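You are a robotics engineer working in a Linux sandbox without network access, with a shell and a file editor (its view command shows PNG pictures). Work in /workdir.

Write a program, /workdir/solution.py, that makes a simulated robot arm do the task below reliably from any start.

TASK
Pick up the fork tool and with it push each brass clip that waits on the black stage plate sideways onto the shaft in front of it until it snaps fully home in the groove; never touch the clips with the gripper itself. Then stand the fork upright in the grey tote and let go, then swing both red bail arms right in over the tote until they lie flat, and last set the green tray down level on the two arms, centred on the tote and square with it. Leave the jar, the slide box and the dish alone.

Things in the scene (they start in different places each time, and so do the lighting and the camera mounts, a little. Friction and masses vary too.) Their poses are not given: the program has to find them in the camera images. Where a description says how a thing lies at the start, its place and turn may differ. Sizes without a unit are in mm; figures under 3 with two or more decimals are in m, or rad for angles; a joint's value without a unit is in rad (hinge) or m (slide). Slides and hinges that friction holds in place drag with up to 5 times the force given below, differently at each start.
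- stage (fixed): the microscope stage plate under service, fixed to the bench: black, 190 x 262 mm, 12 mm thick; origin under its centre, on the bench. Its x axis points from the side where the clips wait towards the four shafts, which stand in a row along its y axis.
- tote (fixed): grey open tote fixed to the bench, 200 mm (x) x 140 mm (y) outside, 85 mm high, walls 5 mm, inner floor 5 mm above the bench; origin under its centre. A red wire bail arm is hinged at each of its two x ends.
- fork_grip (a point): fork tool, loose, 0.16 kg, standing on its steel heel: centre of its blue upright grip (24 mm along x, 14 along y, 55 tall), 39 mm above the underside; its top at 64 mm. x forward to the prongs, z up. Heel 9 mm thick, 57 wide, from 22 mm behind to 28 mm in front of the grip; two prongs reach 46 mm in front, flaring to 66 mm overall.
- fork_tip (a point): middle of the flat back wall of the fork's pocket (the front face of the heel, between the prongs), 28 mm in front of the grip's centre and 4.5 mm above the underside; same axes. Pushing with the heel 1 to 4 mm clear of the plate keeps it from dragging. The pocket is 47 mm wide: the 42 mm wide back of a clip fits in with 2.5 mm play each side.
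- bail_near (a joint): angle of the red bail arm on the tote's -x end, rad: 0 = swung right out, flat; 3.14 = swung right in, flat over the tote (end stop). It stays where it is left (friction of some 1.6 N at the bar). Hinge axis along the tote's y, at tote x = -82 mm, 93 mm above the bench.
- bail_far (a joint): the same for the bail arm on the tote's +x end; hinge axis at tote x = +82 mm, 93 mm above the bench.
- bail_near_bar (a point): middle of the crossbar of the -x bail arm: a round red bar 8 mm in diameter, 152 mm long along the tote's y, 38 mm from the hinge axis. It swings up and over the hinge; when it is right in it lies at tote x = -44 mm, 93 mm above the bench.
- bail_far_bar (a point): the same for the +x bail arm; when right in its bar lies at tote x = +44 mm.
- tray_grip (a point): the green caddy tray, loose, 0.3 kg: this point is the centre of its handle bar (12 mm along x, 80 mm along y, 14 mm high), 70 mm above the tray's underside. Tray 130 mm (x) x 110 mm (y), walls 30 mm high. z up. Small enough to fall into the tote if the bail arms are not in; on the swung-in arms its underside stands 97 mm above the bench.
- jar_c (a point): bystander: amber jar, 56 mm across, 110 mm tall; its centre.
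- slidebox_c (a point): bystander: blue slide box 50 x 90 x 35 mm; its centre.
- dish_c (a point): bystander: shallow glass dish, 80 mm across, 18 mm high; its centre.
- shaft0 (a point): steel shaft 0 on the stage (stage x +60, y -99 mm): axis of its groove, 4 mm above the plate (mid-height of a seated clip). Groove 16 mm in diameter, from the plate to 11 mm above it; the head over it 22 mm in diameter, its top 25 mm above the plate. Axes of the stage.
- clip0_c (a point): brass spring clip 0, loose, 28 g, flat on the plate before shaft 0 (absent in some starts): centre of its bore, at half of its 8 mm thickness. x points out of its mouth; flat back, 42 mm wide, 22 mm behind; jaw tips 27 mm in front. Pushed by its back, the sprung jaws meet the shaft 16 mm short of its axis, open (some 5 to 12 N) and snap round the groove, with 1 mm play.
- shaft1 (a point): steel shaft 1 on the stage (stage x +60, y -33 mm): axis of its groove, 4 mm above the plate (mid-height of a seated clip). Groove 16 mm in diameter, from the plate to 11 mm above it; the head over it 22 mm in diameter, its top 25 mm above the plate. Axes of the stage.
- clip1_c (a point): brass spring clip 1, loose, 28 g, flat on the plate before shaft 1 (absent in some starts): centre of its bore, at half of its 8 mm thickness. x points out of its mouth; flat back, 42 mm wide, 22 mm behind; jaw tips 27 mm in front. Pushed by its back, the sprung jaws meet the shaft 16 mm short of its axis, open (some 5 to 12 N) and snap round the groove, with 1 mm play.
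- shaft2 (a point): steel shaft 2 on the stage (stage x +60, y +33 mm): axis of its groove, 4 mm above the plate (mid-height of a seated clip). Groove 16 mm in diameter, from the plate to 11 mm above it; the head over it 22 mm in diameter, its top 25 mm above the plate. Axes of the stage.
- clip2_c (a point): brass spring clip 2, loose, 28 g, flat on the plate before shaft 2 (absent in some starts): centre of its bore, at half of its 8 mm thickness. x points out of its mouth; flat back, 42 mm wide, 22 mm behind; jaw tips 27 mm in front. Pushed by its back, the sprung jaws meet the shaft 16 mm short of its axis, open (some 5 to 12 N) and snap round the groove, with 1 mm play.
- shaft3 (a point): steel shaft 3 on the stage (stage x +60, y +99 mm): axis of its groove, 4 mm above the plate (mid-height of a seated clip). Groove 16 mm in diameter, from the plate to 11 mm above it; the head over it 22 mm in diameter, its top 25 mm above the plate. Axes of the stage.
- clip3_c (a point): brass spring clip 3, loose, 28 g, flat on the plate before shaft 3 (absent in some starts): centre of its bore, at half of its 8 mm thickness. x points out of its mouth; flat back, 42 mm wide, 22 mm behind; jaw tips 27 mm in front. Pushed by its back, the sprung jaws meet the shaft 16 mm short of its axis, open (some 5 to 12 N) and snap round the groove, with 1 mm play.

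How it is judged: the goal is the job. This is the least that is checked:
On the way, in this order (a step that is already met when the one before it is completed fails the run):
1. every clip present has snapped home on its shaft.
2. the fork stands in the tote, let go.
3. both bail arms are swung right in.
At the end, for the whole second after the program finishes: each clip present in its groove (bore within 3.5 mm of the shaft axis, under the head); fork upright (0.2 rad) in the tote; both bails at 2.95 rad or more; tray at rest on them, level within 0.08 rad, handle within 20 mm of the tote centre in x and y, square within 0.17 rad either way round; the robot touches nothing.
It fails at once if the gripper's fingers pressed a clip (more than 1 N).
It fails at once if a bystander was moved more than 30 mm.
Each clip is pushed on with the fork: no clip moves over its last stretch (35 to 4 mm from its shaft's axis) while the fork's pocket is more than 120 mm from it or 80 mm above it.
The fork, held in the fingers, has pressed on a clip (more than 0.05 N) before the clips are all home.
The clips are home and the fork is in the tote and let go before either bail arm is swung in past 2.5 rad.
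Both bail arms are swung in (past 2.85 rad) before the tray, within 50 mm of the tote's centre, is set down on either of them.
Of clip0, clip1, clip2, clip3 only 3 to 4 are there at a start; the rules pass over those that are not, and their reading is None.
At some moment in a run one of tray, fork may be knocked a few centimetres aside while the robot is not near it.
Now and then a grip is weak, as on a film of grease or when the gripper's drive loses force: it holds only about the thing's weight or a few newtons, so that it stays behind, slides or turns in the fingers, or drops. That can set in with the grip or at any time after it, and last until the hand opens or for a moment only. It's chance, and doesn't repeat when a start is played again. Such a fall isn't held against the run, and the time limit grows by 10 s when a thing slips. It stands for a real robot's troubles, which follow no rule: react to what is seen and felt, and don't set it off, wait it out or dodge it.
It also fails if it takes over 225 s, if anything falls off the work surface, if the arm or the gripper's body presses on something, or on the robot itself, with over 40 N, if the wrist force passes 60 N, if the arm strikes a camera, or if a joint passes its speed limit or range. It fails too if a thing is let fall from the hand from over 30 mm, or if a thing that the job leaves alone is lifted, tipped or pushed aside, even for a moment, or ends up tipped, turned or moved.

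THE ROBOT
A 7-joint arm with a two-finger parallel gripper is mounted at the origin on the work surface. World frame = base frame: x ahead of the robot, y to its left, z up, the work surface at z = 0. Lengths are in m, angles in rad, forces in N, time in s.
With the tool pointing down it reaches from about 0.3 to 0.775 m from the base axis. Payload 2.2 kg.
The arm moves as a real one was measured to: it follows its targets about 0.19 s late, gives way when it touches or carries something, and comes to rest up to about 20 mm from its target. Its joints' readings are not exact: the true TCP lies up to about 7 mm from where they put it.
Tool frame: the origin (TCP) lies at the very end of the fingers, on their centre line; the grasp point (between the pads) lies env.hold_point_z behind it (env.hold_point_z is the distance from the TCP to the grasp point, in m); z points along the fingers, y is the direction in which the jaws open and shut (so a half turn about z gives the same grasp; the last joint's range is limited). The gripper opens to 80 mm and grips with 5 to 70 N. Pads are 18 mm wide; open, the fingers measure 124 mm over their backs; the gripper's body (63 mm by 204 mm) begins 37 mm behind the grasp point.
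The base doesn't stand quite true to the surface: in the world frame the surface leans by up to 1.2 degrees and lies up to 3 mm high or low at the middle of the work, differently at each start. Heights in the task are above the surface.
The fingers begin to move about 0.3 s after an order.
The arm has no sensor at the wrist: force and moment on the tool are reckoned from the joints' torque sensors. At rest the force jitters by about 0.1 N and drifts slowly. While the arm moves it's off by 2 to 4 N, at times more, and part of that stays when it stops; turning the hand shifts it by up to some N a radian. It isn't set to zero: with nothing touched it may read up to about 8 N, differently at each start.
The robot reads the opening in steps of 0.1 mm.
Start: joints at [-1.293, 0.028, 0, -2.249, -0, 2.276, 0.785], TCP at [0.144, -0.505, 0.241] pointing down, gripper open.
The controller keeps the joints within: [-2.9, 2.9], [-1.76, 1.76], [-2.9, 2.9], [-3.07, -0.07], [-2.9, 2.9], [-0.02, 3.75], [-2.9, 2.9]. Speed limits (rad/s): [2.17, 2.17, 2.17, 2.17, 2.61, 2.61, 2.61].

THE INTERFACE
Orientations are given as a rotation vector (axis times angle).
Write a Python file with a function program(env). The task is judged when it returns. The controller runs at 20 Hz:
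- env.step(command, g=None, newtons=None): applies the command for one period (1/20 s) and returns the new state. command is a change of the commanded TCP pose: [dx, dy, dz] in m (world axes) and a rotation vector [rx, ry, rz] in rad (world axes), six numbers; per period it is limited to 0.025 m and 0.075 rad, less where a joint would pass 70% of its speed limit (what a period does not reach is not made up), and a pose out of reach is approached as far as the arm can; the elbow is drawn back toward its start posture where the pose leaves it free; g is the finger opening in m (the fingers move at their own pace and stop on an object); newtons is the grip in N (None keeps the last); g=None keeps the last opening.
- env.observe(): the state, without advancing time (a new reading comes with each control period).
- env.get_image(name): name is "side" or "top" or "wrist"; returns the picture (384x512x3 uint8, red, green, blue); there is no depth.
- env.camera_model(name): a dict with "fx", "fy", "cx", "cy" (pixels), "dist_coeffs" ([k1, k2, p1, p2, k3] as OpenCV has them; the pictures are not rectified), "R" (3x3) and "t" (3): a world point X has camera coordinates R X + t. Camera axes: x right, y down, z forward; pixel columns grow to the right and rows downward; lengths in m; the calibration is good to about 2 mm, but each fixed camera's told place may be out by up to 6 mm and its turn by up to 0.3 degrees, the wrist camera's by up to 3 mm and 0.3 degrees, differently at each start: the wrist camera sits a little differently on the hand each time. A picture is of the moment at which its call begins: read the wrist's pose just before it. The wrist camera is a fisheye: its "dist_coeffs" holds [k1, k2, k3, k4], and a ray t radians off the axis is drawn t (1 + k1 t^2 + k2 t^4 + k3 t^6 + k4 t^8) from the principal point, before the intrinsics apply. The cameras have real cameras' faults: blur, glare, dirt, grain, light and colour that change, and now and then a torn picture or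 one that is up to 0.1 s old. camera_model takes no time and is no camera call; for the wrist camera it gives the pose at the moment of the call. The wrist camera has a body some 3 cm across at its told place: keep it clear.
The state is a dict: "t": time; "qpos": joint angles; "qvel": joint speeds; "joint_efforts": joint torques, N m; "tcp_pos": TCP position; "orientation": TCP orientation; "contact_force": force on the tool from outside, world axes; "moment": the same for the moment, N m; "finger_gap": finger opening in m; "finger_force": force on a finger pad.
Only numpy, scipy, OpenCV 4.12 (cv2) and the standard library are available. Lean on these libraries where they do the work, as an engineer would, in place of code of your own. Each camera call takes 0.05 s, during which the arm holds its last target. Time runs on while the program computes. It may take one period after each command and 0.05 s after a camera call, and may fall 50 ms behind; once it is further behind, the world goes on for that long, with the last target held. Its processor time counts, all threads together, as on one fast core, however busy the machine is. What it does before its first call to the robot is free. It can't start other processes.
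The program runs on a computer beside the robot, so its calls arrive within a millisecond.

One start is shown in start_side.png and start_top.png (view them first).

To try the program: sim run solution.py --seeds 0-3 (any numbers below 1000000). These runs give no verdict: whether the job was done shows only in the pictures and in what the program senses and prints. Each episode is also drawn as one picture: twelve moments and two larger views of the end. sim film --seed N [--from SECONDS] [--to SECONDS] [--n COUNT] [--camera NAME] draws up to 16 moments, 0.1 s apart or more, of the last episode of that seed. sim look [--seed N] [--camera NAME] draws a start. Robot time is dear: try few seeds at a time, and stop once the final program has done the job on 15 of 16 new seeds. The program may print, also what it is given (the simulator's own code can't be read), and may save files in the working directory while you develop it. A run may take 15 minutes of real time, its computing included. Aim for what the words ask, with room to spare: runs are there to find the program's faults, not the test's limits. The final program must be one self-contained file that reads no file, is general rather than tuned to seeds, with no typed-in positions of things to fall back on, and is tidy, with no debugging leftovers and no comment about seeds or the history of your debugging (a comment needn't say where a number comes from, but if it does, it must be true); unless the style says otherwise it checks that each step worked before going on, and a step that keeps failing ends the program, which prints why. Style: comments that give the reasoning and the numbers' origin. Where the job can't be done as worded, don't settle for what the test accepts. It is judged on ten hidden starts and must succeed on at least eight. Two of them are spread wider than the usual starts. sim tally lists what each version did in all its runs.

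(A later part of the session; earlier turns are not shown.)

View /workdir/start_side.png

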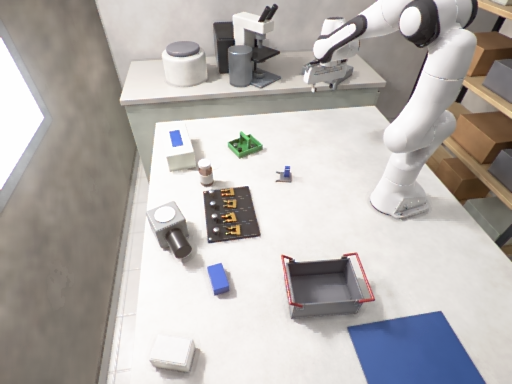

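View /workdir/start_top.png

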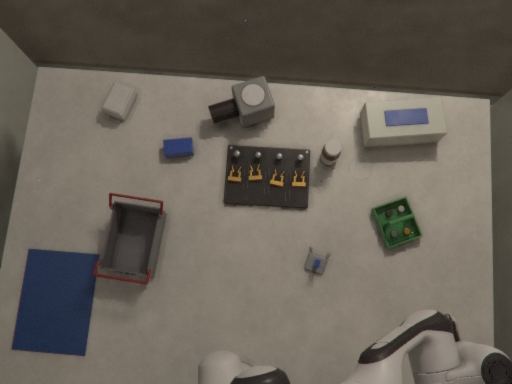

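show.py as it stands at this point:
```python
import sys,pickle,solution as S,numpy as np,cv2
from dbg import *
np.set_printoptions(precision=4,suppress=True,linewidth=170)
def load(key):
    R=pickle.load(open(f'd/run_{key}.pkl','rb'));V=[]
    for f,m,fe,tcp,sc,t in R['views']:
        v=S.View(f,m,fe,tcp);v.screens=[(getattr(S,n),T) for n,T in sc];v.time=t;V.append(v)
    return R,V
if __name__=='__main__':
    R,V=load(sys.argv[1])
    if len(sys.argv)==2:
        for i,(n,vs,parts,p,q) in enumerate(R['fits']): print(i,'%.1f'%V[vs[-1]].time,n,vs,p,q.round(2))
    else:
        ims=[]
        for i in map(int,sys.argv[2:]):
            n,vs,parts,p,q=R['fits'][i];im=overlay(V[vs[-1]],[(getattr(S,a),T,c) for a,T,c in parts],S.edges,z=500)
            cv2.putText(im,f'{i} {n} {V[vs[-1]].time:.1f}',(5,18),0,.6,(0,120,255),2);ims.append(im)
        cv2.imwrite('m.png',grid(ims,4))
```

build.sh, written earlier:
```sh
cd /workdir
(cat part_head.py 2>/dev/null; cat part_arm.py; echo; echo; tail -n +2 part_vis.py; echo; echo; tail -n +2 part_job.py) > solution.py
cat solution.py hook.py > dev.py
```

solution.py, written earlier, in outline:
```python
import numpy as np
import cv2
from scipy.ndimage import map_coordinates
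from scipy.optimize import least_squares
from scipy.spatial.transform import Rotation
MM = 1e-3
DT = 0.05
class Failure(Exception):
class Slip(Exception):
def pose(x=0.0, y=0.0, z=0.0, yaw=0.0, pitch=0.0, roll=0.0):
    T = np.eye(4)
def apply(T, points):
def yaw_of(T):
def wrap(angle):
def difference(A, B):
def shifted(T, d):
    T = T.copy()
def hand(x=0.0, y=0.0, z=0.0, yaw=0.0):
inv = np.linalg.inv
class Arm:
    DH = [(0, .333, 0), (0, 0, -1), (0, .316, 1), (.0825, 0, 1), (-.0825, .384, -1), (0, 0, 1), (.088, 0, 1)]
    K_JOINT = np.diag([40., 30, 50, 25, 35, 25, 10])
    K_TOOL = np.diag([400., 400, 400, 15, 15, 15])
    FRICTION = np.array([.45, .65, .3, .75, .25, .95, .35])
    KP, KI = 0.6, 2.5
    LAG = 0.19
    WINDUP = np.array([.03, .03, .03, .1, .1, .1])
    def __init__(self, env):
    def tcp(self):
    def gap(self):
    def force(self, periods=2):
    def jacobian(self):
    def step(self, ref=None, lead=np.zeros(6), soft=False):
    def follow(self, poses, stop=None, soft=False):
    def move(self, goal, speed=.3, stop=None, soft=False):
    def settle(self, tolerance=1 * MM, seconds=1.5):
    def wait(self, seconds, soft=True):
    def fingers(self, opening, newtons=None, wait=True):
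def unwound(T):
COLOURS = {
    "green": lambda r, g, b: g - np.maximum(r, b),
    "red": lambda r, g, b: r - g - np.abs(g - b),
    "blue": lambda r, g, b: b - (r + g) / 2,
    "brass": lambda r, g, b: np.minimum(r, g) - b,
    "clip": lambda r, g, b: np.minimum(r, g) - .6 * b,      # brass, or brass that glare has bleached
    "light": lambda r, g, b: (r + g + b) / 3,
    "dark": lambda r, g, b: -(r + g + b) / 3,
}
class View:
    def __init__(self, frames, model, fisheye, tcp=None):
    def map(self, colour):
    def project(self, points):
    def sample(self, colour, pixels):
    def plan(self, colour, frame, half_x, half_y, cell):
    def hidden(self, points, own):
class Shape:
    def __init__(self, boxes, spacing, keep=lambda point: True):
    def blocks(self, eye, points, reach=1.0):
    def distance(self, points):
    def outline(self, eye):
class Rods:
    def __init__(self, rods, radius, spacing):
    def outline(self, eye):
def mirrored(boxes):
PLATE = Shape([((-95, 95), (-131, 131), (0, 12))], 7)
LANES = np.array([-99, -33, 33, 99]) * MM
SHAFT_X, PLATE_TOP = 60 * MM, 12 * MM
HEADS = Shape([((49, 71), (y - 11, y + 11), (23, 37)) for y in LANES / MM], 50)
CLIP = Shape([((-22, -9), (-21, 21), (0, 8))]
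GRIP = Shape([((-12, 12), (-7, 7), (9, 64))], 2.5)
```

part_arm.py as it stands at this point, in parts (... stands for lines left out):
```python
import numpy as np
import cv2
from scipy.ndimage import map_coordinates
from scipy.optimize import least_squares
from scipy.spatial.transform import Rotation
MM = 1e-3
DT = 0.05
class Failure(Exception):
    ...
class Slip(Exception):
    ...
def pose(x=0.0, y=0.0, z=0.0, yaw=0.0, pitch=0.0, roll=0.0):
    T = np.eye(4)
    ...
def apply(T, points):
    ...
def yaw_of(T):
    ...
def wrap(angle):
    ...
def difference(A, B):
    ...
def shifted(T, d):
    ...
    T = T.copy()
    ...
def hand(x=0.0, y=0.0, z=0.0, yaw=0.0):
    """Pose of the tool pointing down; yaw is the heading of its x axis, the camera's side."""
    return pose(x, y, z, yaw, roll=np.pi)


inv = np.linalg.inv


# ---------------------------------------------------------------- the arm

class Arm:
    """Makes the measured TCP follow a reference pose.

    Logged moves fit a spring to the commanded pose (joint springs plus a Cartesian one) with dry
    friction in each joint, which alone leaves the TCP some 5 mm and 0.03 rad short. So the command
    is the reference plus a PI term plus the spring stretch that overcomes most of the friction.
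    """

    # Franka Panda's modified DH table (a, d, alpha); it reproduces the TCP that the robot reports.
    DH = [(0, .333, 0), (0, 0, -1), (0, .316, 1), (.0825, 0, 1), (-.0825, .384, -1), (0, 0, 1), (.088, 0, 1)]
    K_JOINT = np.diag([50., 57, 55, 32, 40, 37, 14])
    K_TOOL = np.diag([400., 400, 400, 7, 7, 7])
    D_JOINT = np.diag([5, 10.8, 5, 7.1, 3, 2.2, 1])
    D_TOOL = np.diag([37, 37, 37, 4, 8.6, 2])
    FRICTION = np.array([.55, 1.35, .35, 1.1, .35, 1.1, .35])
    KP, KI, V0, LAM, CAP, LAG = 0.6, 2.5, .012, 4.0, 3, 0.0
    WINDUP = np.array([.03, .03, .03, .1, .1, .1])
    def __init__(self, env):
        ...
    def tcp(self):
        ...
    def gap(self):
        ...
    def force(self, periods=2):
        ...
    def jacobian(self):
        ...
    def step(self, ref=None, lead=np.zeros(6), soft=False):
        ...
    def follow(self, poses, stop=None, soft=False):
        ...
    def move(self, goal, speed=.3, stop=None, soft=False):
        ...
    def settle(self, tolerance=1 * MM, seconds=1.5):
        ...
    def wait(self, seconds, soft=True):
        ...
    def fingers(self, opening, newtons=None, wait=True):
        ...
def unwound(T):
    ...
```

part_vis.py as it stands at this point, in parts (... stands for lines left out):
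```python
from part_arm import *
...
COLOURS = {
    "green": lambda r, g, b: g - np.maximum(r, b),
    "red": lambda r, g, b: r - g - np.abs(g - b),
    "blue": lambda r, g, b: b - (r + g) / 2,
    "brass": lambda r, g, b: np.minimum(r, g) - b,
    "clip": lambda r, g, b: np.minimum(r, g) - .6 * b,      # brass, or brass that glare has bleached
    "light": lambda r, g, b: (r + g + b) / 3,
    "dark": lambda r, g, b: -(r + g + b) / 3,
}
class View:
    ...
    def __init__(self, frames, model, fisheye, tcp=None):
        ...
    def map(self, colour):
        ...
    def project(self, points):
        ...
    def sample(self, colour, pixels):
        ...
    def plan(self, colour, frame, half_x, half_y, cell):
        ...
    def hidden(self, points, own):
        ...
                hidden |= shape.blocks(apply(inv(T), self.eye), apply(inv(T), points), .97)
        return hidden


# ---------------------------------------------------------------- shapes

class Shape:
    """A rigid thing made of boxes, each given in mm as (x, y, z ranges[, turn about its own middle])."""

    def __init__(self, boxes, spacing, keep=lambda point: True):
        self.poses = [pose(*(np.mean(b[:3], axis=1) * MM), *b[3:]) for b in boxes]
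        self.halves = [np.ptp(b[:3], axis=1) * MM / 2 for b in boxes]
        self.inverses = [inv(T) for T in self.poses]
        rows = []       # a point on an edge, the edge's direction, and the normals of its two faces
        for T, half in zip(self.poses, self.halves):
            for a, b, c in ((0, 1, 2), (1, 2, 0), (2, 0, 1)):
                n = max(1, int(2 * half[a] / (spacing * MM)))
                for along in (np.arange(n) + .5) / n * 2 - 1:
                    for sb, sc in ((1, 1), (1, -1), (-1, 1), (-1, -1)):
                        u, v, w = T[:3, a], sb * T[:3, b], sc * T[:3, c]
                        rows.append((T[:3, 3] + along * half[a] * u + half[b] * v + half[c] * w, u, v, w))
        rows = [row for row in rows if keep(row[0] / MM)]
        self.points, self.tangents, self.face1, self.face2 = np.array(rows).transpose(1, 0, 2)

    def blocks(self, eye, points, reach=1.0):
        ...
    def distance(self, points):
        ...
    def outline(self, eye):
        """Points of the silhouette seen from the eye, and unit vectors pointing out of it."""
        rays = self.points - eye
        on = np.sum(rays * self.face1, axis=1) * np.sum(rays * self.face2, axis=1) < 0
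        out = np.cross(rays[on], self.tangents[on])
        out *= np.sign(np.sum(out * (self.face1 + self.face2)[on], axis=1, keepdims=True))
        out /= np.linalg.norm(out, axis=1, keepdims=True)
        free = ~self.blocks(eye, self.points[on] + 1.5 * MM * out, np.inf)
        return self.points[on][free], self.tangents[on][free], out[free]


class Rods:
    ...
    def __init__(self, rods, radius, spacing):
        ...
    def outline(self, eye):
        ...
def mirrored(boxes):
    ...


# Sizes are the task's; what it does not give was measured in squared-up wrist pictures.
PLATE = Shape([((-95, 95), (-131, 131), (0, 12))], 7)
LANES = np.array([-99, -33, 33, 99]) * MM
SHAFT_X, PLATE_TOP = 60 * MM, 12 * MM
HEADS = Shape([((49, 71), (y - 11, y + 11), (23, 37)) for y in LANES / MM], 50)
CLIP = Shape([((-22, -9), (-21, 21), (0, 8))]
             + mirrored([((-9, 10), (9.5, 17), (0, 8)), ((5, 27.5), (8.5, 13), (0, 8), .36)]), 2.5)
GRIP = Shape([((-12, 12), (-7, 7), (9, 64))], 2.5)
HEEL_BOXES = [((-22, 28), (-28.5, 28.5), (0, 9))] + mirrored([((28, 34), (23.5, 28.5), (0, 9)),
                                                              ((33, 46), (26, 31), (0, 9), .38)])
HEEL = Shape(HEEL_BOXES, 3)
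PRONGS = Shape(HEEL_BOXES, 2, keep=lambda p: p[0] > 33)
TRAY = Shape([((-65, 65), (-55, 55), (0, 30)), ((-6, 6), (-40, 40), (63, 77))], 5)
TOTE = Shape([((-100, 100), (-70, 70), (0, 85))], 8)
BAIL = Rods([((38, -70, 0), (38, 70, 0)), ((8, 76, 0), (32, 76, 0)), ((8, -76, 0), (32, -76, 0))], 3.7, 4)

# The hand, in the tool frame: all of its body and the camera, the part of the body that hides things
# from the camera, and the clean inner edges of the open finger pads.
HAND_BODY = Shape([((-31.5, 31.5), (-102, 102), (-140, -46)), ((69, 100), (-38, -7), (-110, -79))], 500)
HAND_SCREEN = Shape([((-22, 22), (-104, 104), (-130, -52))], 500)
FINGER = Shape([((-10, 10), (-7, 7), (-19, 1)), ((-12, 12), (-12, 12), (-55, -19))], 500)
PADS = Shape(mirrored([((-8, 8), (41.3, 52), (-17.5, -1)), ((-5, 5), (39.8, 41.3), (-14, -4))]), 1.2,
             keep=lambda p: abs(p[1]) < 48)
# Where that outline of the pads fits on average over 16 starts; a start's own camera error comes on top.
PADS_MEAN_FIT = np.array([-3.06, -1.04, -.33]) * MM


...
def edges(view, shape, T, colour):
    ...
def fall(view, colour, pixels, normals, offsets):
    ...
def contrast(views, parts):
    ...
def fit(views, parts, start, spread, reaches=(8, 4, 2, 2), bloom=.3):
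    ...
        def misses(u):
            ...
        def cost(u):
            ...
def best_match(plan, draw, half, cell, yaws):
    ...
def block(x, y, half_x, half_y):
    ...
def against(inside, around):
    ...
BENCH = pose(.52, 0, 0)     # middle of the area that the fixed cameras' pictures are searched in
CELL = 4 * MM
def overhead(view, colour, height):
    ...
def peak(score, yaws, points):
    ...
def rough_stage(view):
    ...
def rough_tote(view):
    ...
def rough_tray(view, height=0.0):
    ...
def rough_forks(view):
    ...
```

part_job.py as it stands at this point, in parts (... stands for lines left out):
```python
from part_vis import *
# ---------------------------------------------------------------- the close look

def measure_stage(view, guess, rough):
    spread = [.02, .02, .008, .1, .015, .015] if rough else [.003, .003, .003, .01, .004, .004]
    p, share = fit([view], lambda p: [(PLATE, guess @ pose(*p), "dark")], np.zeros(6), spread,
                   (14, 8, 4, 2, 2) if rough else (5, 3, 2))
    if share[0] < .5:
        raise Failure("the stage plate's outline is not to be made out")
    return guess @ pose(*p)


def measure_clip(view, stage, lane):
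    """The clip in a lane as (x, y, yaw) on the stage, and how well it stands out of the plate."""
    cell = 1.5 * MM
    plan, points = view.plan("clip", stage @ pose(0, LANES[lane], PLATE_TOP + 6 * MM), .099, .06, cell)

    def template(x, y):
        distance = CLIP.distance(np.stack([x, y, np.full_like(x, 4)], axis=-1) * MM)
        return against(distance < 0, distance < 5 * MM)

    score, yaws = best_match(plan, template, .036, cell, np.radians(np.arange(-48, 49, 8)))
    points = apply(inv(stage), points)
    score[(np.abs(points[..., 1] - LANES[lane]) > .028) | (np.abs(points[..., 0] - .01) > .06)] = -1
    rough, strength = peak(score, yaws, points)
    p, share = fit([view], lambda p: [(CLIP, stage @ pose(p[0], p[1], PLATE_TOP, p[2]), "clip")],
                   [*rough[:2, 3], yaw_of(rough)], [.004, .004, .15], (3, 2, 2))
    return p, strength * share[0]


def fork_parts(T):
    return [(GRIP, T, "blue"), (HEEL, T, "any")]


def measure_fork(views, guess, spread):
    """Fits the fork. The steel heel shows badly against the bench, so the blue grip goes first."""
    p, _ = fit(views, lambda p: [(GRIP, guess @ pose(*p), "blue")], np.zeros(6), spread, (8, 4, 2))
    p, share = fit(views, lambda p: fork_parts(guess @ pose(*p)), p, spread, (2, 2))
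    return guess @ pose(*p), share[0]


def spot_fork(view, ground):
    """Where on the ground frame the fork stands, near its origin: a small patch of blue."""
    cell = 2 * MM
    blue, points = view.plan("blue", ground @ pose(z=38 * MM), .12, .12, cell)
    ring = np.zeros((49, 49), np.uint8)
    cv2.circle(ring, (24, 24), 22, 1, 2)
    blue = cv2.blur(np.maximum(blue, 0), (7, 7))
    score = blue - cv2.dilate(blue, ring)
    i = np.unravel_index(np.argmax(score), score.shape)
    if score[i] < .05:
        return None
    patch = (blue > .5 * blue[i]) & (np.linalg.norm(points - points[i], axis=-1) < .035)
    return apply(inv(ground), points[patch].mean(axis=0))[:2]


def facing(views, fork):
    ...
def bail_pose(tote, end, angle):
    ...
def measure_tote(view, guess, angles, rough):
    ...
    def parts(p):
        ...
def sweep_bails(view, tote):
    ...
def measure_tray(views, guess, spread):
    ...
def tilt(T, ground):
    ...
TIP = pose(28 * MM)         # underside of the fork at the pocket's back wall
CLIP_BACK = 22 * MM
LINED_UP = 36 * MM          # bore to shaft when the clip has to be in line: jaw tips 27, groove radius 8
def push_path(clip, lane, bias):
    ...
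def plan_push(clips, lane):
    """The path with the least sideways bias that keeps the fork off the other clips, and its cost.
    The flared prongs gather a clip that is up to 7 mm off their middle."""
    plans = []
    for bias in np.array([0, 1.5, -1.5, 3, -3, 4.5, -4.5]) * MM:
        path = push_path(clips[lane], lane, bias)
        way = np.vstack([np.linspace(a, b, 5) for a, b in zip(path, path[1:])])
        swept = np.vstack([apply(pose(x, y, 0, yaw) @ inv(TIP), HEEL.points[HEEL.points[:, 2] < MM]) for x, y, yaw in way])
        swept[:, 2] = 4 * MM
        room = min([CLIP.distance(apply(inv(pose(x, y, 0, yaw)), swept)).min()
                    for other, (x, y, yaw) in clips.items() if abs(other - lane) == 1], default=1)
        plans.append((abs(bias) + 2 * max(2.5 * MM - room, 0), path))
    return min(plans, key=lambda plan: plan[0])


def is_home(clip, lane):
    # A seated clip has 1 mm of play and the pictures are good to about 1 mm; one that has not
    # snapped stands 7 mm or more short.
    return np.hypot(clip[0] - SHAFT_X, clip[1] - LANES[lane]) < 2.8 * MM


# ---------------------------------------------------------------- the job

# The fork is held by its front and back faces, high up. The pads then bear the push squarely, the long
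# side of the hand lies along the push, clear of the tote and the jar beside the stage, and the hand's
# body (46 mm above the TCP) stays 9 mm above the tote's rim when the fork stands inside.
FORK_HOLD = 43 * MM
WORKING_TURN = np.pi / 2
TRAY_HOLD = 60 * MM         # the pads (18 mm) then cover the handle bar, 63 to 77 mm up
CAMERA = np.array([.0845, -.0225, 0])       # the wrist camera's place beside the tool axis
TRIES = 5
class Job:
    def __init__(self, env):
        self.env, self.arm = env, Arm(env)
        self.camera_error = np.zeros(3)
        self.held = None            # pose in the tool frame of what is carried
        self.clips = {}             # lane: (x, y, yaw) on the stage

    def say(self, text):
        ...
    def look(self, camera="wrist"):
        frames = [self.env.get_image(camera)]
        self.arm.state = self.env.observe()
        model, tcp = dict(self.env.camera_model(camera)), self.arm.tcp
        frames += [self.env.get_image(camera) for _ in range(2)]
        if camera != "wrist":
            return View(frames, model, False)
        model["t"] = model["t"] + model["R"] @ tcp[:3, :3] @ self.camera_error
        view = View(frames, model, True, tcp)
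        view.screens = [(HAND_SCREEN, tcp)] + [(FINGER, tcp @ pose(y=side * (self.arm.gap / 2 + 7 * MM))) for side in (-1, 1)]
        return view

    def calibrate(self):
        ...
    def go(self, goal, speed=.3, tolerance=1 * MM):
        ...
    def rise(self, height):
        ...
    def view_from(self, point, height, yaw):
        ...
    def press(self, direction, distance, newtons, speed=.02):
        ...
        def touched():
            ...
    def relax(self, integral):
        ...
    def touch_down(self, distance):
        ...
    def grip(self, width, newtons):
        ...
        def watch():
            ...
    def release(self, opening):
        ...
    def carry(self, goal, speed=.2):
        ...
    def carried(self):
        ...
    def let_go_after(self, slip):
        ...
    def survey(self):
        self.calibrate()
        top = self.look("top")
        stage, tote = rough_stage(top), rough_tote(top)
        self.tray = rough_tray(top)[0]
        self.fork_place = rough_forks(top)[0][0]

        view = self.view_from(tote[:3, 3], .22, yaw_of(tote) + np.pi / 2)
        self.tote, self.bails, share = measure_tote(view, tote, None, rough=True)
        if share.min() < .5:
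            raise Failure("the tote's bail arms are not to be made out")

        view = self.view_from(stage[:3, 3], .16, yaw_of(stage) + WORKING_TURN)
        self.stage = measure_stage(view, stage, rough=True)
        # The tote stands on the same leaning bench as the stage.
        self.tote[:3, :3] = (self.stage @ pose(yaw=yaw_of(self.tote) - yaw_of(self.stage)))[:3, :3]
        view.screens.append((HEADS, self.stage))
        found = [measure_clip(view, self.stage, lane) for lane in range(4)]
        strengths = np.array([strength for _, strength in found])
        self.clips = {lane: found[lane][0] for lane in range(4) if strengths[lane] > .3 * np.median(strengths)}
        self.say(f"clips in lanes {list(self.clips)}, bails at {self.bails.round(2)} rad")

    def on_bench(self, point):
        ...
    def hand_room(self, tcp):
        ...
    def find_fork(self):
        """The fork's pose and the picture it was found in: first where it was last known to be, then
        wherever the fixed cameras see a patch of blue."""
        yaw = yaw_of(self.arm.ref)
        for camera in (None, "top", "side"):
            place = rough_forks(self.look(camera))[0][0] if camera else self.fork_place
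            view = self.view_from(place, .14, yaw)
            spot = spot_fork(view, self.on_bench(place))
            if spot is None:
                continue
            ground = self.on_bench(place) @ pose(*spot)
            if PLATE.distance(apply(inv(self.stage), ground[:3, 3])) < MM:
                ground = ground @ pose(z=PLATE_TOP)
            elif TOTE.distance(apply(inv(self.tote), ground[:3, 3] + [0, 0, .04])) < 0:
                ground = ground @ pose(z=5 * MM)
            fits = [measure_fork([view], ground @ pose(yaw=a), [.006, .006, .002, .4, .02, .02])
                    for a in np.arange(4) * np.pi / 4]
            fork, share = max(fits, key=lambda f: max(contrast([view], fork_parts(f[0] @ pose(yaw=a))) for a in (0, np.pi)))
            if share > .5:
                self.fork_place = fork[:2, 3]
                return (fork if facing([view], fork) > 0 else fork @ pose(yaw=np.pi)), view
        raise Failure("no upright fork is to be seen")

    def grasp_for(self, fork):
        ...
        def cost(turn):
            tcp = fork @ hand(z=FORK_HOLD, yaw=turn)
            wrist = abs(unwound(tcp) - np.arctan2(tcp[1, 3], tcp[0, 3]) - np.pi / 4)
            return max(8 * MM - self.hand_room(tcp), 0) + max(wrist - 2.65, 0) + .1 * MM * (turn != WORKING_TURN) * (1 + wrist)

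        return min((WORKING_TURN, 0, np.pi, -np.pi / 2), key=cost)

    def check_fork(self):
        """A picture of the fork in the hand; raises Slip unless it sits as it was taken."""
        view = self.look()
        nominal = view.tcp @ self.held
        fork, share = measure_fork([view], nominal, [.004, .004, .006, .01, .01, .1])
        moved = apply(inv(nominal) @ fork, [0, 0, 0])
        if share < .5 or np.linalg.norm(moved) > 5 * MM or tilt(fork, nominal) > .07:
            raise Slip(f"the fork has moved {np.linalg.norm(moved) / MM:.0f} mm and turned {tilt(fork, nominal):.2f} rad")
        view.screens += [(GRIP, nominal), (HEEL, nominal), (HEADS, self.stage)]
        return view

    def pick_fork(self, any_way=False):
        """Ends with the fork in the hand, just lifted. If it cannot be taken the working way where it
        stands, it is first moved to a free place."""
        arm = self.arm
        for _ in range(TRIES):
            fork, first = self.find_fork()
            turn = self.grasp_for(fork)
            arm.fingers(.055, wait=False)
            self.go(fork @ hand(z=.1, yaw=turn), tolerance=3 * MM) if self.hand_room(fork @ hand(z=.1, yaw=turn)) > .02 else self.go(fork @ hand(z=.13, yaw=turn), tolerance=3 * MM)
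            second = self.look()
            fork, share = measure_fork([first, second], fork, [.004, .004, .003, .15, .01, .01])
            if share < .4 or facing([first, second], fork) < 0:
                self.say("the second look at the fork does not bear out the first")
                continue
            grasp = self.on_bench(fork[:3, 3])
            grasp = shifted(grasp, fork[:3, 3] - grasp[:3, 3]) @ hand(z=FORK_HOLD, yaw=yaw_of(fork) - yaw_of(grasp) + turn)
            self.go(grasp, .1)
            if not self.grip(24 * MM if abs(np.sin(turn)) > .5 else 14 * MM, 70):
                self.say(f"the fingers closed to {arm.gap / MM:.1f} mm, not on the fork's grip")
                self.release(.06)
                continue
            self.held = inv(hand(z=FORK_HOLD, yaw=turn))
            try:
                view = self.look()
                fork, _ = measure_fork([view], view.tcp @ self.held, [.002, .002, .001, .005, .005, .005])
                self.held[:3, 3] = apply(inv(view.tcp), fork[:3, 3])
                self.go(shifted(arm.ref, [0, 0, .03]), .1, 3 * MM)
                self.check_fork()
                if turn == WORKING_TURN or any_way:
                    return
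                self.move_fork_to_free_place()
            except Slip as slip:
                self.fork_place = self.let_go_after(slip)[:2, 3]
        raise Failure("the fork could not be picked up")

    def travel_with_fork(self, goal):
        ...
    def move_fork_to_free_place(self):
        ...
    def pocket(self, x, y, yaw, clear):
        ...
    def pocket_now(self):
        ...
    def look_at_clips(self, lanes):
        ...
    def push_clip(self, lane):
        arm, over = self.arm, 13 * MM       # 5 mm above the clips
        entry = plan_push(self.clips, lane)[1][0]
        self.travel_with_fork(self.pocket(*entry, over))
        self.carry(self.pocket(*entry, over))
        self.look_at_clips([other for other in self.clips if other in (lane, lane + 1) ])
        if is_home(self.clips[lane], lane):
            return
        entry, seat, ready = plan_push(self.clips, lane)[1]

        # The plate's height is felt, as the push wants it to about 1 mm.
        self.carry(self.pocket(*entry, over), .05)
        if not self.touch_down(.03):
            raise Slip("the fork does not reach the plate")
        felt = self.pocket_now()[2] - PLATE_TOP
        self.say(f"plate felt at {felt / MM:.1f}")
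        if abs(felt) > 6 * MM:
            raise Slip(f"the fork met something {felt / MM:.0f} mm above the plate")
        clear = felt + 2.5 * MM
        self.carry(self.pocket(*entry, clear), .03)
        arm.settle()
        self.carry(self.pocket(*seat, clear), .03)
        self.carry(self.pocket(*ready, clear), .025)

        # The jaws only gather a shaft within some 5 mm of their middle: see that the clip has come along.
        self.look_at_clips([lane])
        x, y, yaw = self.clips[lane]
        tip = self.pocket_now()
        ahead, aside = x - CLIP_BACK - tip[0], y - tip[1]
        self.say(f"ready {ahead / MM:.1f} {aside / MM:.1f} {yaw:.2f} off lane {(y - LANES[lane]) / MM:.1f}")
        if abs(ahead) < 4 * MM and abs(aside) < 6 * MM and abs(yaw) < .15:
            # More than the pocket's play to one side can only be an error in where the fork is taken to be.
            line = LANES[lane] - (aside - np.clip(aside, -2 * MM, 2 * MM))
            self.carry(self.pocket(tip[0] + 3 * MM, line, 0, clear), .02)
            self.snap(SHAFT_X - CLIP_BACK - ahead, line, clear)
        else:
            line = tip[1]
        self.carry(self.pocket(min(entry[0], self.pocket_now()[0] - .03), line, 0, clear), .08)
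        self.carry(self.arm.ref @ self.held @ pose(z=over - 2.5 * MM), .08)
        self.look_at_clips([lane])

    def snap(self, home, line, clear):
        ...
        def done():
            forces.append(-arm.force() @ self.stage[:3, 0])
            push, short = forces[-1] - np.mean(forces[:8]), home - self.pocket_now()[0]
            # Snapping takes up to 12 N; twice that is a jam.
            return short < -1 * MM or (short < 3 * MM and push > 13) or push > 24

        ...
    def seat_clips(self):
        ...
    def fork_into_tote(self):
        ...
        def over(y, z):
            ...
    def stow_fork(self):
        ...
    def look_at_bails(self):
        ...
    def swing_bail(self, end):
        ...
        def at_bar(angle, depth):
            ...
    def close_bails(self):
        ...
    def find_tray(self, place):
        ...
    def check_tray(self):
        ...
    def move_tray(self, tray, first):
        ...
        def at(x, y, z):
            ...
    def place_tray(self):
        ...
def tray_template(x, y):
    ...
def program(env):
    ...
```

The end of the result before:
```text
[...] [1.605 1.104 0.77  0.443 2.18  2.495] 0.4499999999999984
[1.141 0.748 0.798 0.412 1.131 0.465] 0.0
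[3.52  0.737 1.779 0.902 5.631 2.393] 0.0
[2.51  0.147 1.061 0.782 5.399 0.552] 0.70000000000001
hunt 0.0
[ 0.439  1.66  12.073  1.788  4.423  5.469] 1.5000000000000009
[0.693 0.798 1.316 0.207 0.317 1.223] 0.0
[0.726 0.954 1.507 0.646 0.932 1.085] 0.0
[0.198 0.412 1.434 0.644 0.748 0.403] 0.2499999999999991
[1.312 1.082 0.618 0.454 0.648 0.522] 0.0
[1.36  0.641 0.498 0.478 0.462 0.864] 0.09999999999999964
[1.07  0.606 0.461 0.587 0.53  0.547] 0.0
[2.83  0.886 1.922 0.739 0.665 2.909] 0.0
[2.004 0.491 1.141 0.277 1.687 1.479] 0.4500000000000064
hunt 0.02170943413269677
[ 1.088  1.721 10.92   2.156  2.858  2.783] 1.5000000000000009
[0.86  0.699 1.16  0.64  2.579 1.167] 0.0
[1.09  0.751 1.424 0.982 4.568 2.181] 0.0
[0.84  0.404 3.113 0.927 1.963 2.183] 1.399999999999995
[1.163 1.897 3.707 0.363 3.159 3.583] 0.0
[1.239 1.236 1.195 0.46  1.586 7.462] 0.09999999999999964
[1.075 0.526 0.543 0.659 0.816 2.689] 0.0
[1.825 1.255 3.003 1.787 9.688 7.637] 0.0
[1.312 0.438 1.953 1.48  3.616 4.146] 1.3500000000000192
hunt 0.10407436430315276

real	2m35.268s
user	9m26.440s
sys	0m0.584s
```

```bash
cd /workdir; cat > t16.py <<'E'
from show import *
from solution import *
R,V=load(390536)
F={i:f for i,f in enumerate(R['fits'])}
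ims=[]
for k,fi in ((12,39),(13,45),(14,47)):
    T=F[fi][2][0][1].copy();St=F[52][2][0][1]
    l=inv(St)@T;print(l[:3,3],yaw_of(l));T=St@pose(l[0,3],l[1,3],.012,yaw_of(l))
    v=V[k];a=np.arange(-.045,.055,.0001*1.5);b=np.arange(-.05,.05,.00015)
    X=apply(T,np.stack(np.broadcast_arrays(a[None,:],-b[:,None],.009),-1));uv=v.project(X).astype(np.float32)
    im=cv2.remap(np.clip(v.image*150,0,255).astype(np.uint8)[...,::-1],uv[...,0],uv[...,1],cv2.INTER_CUBIC)
    for p in HEEL.points[HEEL.points[:,2]>.0089]: cv2.circle(im,(int((p[0]+.045)/.00015),int((.05-p[1])/.00015)),1,(255,0,255),-1)
    ims.append(im)
cv2.imwrite('m.png',grid(ims,3))
E
python3 t16.py
```

View /workdir/m.png

```text
[-0.0052  0.1031  0.0118] 0.06613104957713957
[-0.0042  0.1029  0.0141] 0.07229453696938608
[-0.0042  0.1028  0.0127] 0.07246725253468277
```

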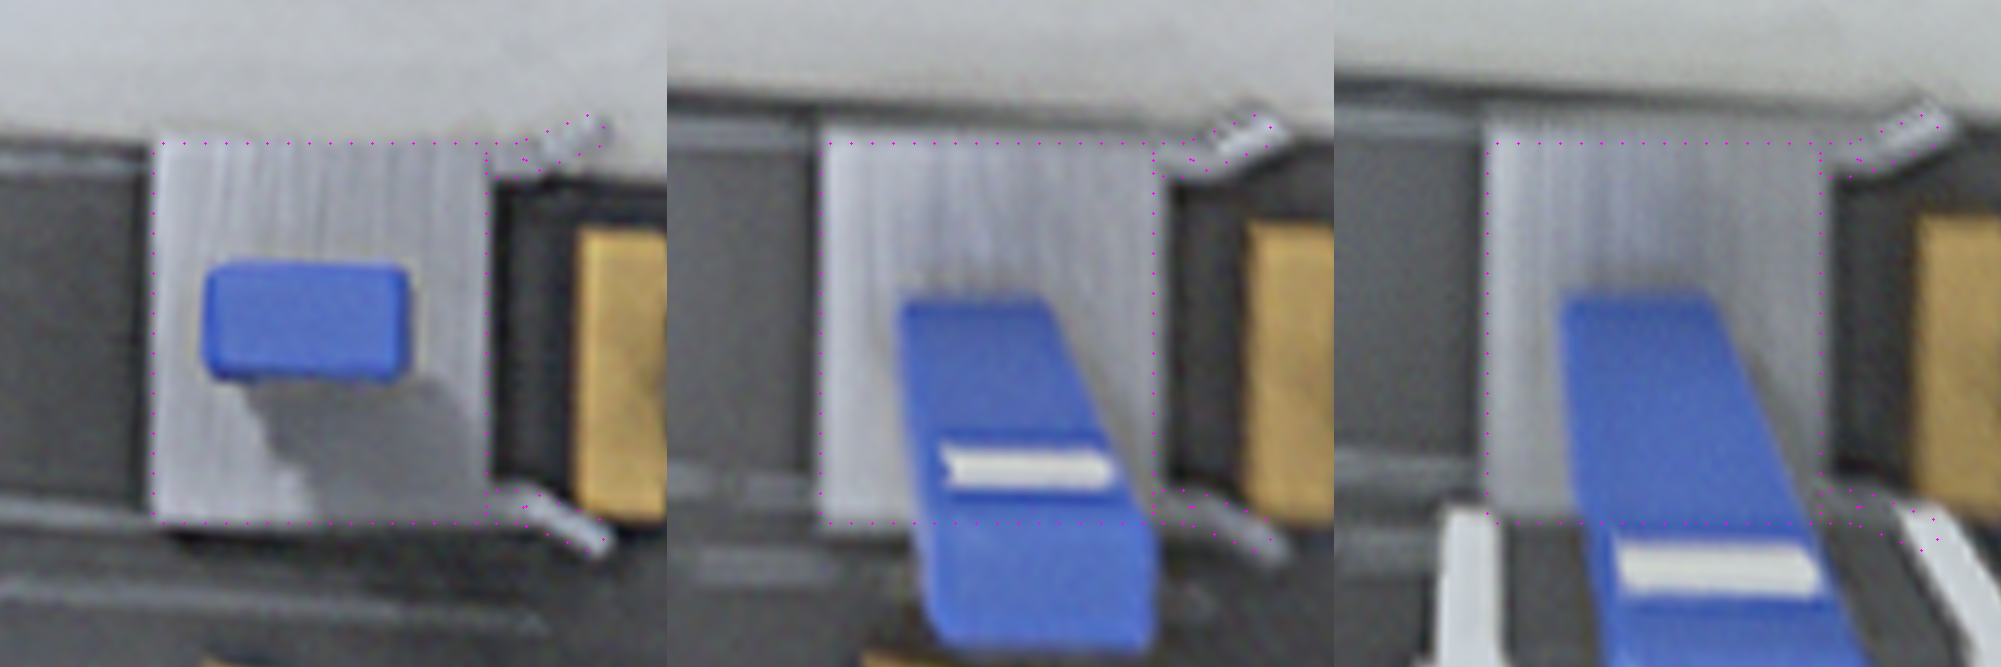

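```bash
cd /workdir; python3 - <<'E'
s=open('part_arm.py').read()
s=s.replace("np.array([.55, 1.35, .35, 1.1, .35, 1.1, .35])","np.array([.63, 1.45, .4, 1.17, .4, 1.15, .36])").replace("0.6, 2.5, .012, 4.0, 3, 0.0","0.7, 1.8, .009, 4.7, 2.5, .04")
open('part_arm.py','w').write(s)
s=open('part_vis.py').read()
s=s.replace('''    """A rigid thing made of boxes, each given in mm as (x, y, z ranges[, turn about its own middle])."""

    def __init__(self, boxes, spacing, keep=lambda point: True):
''','''    """A rigid thing made of boxes, each given in mm as (x, y, z ranges[, turn about its own middle]).
    Its edges may be rounded; keep picks the edge points that are to be matched in pictures."""

    def __init__(self, boxes, spacing, keep=lambda point: True, rounding=0.0):
        self.rounding = rounding * MM
''')
s=s.replace('''            for a, b, c in ((0, 1, 2)''','''            half = half - self.rounding
            for a, b, c in ((0, 1, 2)''')
s=s.replace('''        free = ~self.blocks(eye, self.points[on] + 1.5 * MM * out, np.inf)
        return self.points[on][free], ''','''        points = self.points[on] + self.rounding * out
        free = ~self.blocks(eye, points + 1.5 * MM * out + self.rounding * out / 2, np.inf)
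        return points[free], ''')
a=s.index("CLIP = Shape(");b=s.index("TRAY = Shape")
s=s[:a]+'''# Only a clip's top face shows, as its sides mirror the black plate.
CLIP = Shape([((-22, -9), (-21, 21), (7.5, 8))]
             + mirrored([((-9, 10), (9.5, 17), (7.5, 8)), ((5, 27.5), (8.5, 13), (7.5, 8), .36)]), 2.5)
GRIP_BOX = ((-12, 12), (-7, 7), (9, 64))
GRIP = Shape([GRIP_BOX], 2.5, rounding=2.5)
FORK_BOXES = [GRIP_BOX, ((-22, 28), (-28.5, 28.5), (0, 9))] + mirrored([((28, 34), (23.5, 28.5), (0, 9)),
                                                                        ((33.5, 46.5), (26.7, 31.3), (0, 9), .5)])
HEEL = Shape(FORK_BOXES, 3, keep=lambda p: p[2] < 9.1 and max(abs(p[0]) - 5, abs(p[1])) > 8)
PRONGS = Shape(FORK_BOXES, 2, keep=lambda p: p[0] > 33)
'''+s[b:]
s=s.replace("((-12, 12), (-12, 12), (-55, -19))]","((-12, 12), (-3, 18), (-55, -19))]").replace("[((-10, 10), (-7, 7), (-19, 1))","[((-10, 10), (-5, 7), (-19, 1))")
open('part_vis.py','w').write(s)
s=open('part_job.py').read()
s=s.replace("[(FINGER, tcp @ pose(y=side * (self.arm.gap / 2 + 7 * MM))) for side in (-1, 1)]","[(FINGER, tcp @ pose(yaw=side) @ pose(y=self.arm.gap / 2 + 7 * MM))\n                                               for side in (0, np.pi)]")
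s=s.replace("np.full_like(x, 4)]","np.full_like(x, 7.75)]").replace("PLATE_TOP + 6 * MM), .099","PLATE_TOP + 8 * MM), .099").replace("swept[:, 2] = 4 * MM","swept[:, 2] = 7.75 * MM")
open('part_job.py','w').write(s)
E
sh build.sh; cat > t17.py <<'E'
from show import *
from solution import *
R,V=load(390536)
F={i:f for i,f in enumerate(R['fits'])}
for v in V:
    if v.fisheye: v.screens=[(s,T) if s is not FINGER or i!=1 else (s,T@pose(yaw=np.pi)) for i,(s,T) in enumerate(v.screens)]
St={vs[-1]:parts[0][1] for n,vs,parts,p,q in R['fits'] if n=='measure_stage'}
for k,l in ((3,3),(3,2),(3,1),(3,0),(8,3),(9,3),(10,3),(16,3),(17,3),(18,3),(21,3)): print(k,l,measure_clip(V[k],St[k],l))
for r in (0,2,3,4):
  G=Shape([GRIP_BOX],2.5,rounding=r)
  for ks,fi in (([4],17),([5],17),([6],17),([4,5],17),([12],47),([13],47),([14],47),([12,13],47)):
    T=F[fi][2][0][1].copy();St_=F[52][2][0][1];l=inv(St_)@T;T=St_@pose(l[0,3],l[1,3],.012*(fi==47),yaw_of(l))
    for v in V:v.screens=[x for x in v.screens if x[0] not in (GRIP,HEEL)]
    p,q=fit([V[k] for k in ks],lambda p:[(G,T@pose(*p),'blue')],np.zeros(6),[.004,.004,.006,.1,.005,.005],(4,3,2,2));print(r,ks,p,q)
E
python3 t17.py
```

```text
3 3 (array([ 0.0044,  0.1009, -0.025 ]), np.float64(0.25119471549987793))
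3 2 (array([ 0.0044,  0.0282, -0.1407]), np.float64(0.26594477891921997))
3 1 (array([-0.0026, -0.0275, -0.223 ]), np.float64(0.2310740053653717))
3 0 (array([ 0.0445, -0.1238,  0.9251]), np.float64(0.003929037314194899))
8 3 (array([ 0.0063,  0.1014, -0.0215]), np.float64(0.1625171646756946))
9 3 (array([0.0253, 0.1065, 0.0676]), np.float64(0.1421365416363666))
10 3 (array([0.0623, 0.1019, 0.0436]), np.float64(0.08225761980250262))
16 3 (array([0.0617, 0.1014, 0.0498]), np.float64(0.09261758998036385))
17 3 (array([0.063 , 0.1006, 0.009 ]), np.float64(0.07470650269704707))
18 3 (array([ 0.0618,  0.101 , -0.0198]), np.float64(0.09953081385413212))
21 3 (array([ 0.0618,  0.1012, -0.0222]), np.float64(0.0928658952607828))
0 [4] [-0.0021  0.0002 -0.0076  0.0451  0.0005 -0.0006] [0.9861]
0 [5] [ 0.0008 -0.002  -0.0091  0.0589  0.     -0.0007] [1.]
0 [6] [-0.0002 -0.0024 -0.0061  0.0327  0.0008 -0.0007] [0.9833]
0 [4, 5] [-0.0002  0.0006 -0.0045 -0.0111 -0.001  -0.0014] [0.8542]
0 [12] [-0.0014  0.0013 -0.0049 -0.0311 -0.0001 -0.0001] [1.]
0 [13] [ 0.0012 -0.0032 -0.0046  0.0034 -0.0005 -0.0003] [1.]
0 [14] [ 0.0005 -0.0025 -0.0026  0.0057 -0.0009  0.0006] [1.]
0 [12, 13] [-0.0001  0.001   0.002   0.0044 -0.0021 -0.0021] [0.9]
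2 [4] [-0.0018  0.0007 -0.0042  0.0482 -0.0001 -0.0023] [1.]
2 [5] [ 0.0004 -0.0004 -0.0059  0.0419 -0.0005 -0.    ] [1.]
2 [6] [-0.0007  0.0002 -0.0032  0.0414  0.0002 -0.0003] [1.]
2 [4, 5] [-0.0001  0.0007 -0.0038 -0.0053 -0.0012 -0.0008] [0.9062]
2 [12] [-0.0014  0.0013 -0.003  -0.03   -0.0001 -0.0001] [1.]
2 [13] [ 0.001  -0.0015 -0.0017 -0.004  -0.0009  0.0001] [1.]
2 [14] [ 0.0001 -0.0001  0.0002  0.0038 -0.0015  0.0009] [1.]
2 [12, 13] [ 0.0001  0.0011  0.0027 -0.0122 -0.0021 -0.0008] [0.9091]
3 [4] [-0.0015  0.0009 -0.003   0.0533 -0.0006 -0.0022] [1.]
3 [5] [ 0.0002  0.0005 -0.0042  0.0458 -0.0006  0.0004] [1.]
3 [6] [-0.0009  0.0014 -0.0018  0.0413  0.0001  0.    ] [1.]
3 [4, 5] [ 0.0001  0.0007 -0.0038 -0.0246 -0.001  -0.0009] [0.8879]
3 [12] [-0.0014  0.0014 -0.0025 -0.0316 -0.0001 -0.0001] [1.]
3 [13] [ 0.0008 -0.0008 -0.0003 -0.0041 -0.0009  0.0003] [1.]
3 [14] [-0.0001  0.0009  0.0015  0.0031 -0.0014  0.0011] [1.]
3 [12, 13] [ 0.0002  0.0012  0.0027 -0.0187 -0.0017  0.    ] [0.9231]
4 [4] [-0.0013  0.0011 -0.002   0.0512 -0.0013 -0.0014] [1.]
4 [5] [ 0.0001  0.0012 -0.003   0.0352 -0.0006  0.0005] [1.]
4 [6] [-0.0011  0.0026 -0.0005  0.0329 -0.      0.0003] [1.]
4 [4, 5] [ 0.0002  0.0006 -0.0036 -0.0618 -0.0009 -0.0008] [0.8462]
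4 [12] [-0.0015  0.0011 -0.001  -0.0378 -0.0002 -0.002 ] [1.]
4 [13] [ 0.0006  0.0002  0.0014  0.0008 -0.0008  0.0007] [1.]
4 [14] [-0.0002  0.002   0.0028  0.0071 -0.0012  0.0012] [1.]
4 [12, 13] [ 0.0003  0.001   0.0029 -0.048  -0.0019 -0.0007] [0.9615]
```

```bash
cd /workdir; cat >> t17.py <<'E'
print()
G=Shape([GRIP_BOX],2.5,rounding=2.2)
for k in (6,7,8,9,10,11,14,15,16,17,18,19,20,21):
    T=V[k].tcp@inv(hand(z=.043,yaw=np.pi/2))
    p,q=fit([V[k]],lambda p:[(G,T@pose(*p),'blue')],np.zeros(6),[.002,.004,.006,.01,.01,.05],(4,3,2,2))
    p2,q2=fit([V[k]],lambda p:[(G,T@pose(*p),'blue')],np.zeros(6),[.002,.004,.006,.01,.01,.005],(4,3,2,2));print(k,V[k].tcp[:3,3],V[k].tcp[:3,2],p,q,p2[:3])
E
python3 t17.py | tail -14
```

```text
6 [ 0.4501 -0.0693  0.0398] [-0.0129 -0.0022 -0.9999] [-0.0004  0.0002  0.0018  0.0013  0.0006  0.011 ] [1.] [-0.0005  0.0002  0.0022]
7 [ 0.451  -0.0698  0.07  ] [-0.0104 -0.0039 -0.9999] [-0.0005  0.0004  0.0017  0.0015  0.0019  0.0207] [1.] [-0.0007  0.0005  0.0026]
8 [ 0.5656 -0.0146  0.0661] [-0.0096 -0.0046 -0.9999] [-0.0005  0.0009  0.0023  0.0017  0.0015  0.0286] [1.] [-0.0006  0.0007  0.0033]
9 [ 0.609  -0.0203  0.0538] [-0.011  -0.0026 -0.9999] [-0.0005  0.001   0.0025  0.0015  0.0012  0.0279] [1.] [-0.0007  0.0009  0.0034]
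10 [ 0.5707 -0.0211  0.0653] [-0.0103 -0.001  -0.9999] [-0.0006  0.0011  0.0025  0.0019  0.0014  0.0324] [1.] [-0.0007  0.0009  0.0035]
11 [ 0.6299 -0.0221  0.0691] [-0.0081 -0.0011 -1.    ] [-0.0005  0.0011  0.0024  0.0018  0.0016  0.0334] [1.] [-0.0007  0.0011  0.0035]
14 [ 0.6314 -0.0208  0.057 ] [-0.0093 -0.0014 -1.    ] [-0.0005  0.     -0.0019 -0.     -0.0019  0.0213] [1.] [-0.0007  0.0001 -0.001 ]
15 [ 0.6315 -0.0209  0.088 ] [-0.0077 -0.0011 -1.    ] [-0.0005 -0.0001 -0.0022 -0.0001 -0.0009  0.0225] [1.] [-0.0007  0.     -0.0012]
16 [ 0.6292 -0.0235  0.0696] [-0.012   0.0016 -0.9999] [-0.0005 -0.0003 -0.0022  0.0001 -0.0009  0.0159] [1.] [-0.0007 -0.0003 -0.0015]
17 [ 0.6468 -0.0265  0.058 ] [-0.0142  0.0004 -0.9999] [-0.0007 -0.     -0.0018  0.0003 -0.0008  0.0183] [0.9787] [-0.0008 -0.     -0.0011]
18 [ 0.6178 -0.0239  0.07  ] [-0.0096  0.0002 -1.    ] [-0.0004 -0.0002 -0.0021 -0.     -0.0019  0.0195] [1.] [-0.0006 -0.0001 -0.0012]
19 [ 0.6281 -0.0243  0.0685] [-0.0066  0.0001 -1.    ] [-0.0005 -0.0002 -0.002  -0.0003 -0.0012  0.0164] [1.] [-0.0007 -0.0001 -0.0013]
20 [ 0.6469 -0.0257  0.0578] [-0.0128  0.0033 -0.9999] [-0.0007 -0.     -0.0018  0.0003 -0.0009  0.0174] [0.9787] [-0.0008 -0.     -0.0011]
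21 [ 0.6176 -0.0245  0.07  ] [-0.0078  0.0043 -1.    ] [-0.0005 -0.0001 -0.0021 -0.0001 -0.0017  0.0199] [1.] [-0.0007 -0.0001 -0.0012]
```

```bash
cd /workdir; python3 - <<'E'
s=open('part_vis.py').read()
s=s.replace("rounding=2.5)","rounding=2.2)")
open('part_vis.py','w').write(s)
s=open('part_job.py').read()
a=s.index("def fork_parts");b=s.index("def spot_fork")
s=s[:a]+'''def measure_fork(views, guess, spread):
    """Fits the fork by its blue grip; the steel heel mirrors its surroundings and shows badly."""
    p, share = fit(views, lambda p: [(GRIP, guess @ pose(*p), "blue")], np.zeros(6), spread)
    return guess @ pose(*p), share[0]


'''+s[b:]
s=s.replace('''            fork, share = max(fits, key=lambda f: max(contrast([view], fork_parts(f[0] @ pose(yaw=a))) for a in (0, np.pi)))
''','''            fork, share = max(((T @ pose(yaw=a), share) for T, share in fits for a in (0, np.pi)),
                              key=lambda f: contrast([view], [(GRIP, f[0], "blue"), (HEEL, f[0], "any")]))
''')
a=s.index("    def check_fork");b=s.index("    def pick_fork")
s=s[:a]+'''    def check_fork(self):
        """A picture of the fork in the hand. A little creep is taken into account; a fork that has
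        slid 5 mm (a quarter of the pads) or swung 0.09 rad (2.5 mm at the heel's edge) raises Slip."""
        view = self.look()
        taken = view.tcp @ self.taken
        fork, share = measure_fork([view], taken, [.002, .004, .006, .01, .01, .1])
        moved, swung = np.linalg.norm(fork[:3, 3] - taken[:3, 3]), tilt(fork, taken)
        if share < .5 or moved > 5 * MM or swung > .09:
            raise Slip(f"the fork has moved {moved / MM:.0f} mm and swung {swung:.2f} rad")
        self.held = self.fork_in_hand(view, self.taken)
        view.screens += [(GRIP, view.tcp @ self.held), (HEEL, view.tcp @ self.held), (HEADS, self.stage)]
        return view

    @staticmethod
    def fork_in_hand(view, guess):
        """The pads keep the fork square, so only its place in the hand is measured."""
        fork, _ = measure_fork([view], view.tcp @ guess, [.004, .004, .006, .001, .001, .001])
        return inv(view.tcp) @ fork

'''+s[b:]
a=s.index("            self.held = inv(hand(z=FORK_HOLD, yaw=turn))");b=s.index("                self.go(shifted(arm.ref, [0, 0, .03])")
s=s[:a]+'''            self.held = self.taken = self.fork_in_hand(self.look(), inv(hand(z=FORK_HOLD, yaw=turn)))
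            try:
'''+s[b:]
s=s.replace('''            self.go(fork @ hand(z=.1, yaw=turn), tolerance=3 * MM) if self.hand_room(fork @ hand(z=.1, yaw=turn)) > .02 else self.go(fork @ hand(z=.13, yaw=turn), tolerance=3 * MM)
''','''            self.go(fork @ hand(z=.105, yaw=turn), tolerance=3 * MM)
''')
a=s.index("    # A seated clip has");b=s.index("# ---------------------------------------------------------------- the job")
s=s[:a]+'''    # A clip that has not snapped stands 7 mm or more short; seen at a slant, a seated one reads up to
    # 2 mm long and to the side.
    return -2.5 * MM < clip[0] - SHAFT_X < 6 * MM and abs(clip[1] - LANES[lane]) < 5 * MM


'''+s[b:]
s=s.replace("return short < -1 * MM or (short < 3 * MM and push > 13) or push > 24","return short < -3 * MM or (short < 3 * MM and push > 10) or push > 24")
s=s.replace("clear = felt + 2.5 * MM","clear = felt + 2 * MM")
s=s.replace("        self.clips = {}   ","        self.taken = None           # the fork's pose in the tool frame when the fingers closed\n        self.clips = {}   ")
open('part_job.py','w').write(s)
E
sh build.sh; time sim run dev.py --seeds 0
```

```text
seed 0: ran (70.59 s, 2.49 s of it while the program computed)
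  peaks (forces smoothed over 0.04 s; joint_speed as a share of its limit): {'wrist_N': 10.12, 'joint_speed': 0.56}
  printed:
    key 390536
       8.9 s  clips in lanes [1, 2, 3], bails at [0.52 0.33] rad
      22.5 s  plate felt at 0.2
      25.9 s  ready 2.1 5.4 0.08 off lane 5.6
      28.2 s  snap peak 1.9 short -3.4
      30.9 s  clip 3 lies 3.3 mm from its shaft's axis
      35.2 s  plate felt at -0.2
      38.1 s  ready 9.2 5.4 0.63 off lane 5.7
      40.3 s  clip 2 lies 26.6 mm from its shaft's axis
      44.5 s  plate felt at 0.1
      47.6 s  ready 1.4 6.6 0.09 off lane 7.3
      49.9 s  clip 1 lies 35.1 mm from its shaft's axis
      53.9 s  plate felt at 0.2
      57.9 s  ready 7.4 0.8 -0.03 off lane -0.0
      59.9 s  clip 1 lies 19.3 mm from its shaft's axis
      63.5 s  plate felt at -0.1
      66.7 s  ready 12.0 0.7 -0.02 off lane 0.4
      68.9 s  clip 1 lies 4.9 mm from its shaft's axis
      68.9 s  stopped: clip 1 will not go home
seed 0 drawn, picture: /workdir/pics/film_20_0.png
1 run

real	2m54.369s
user	0m0.032s
sys	0m0.013s
```

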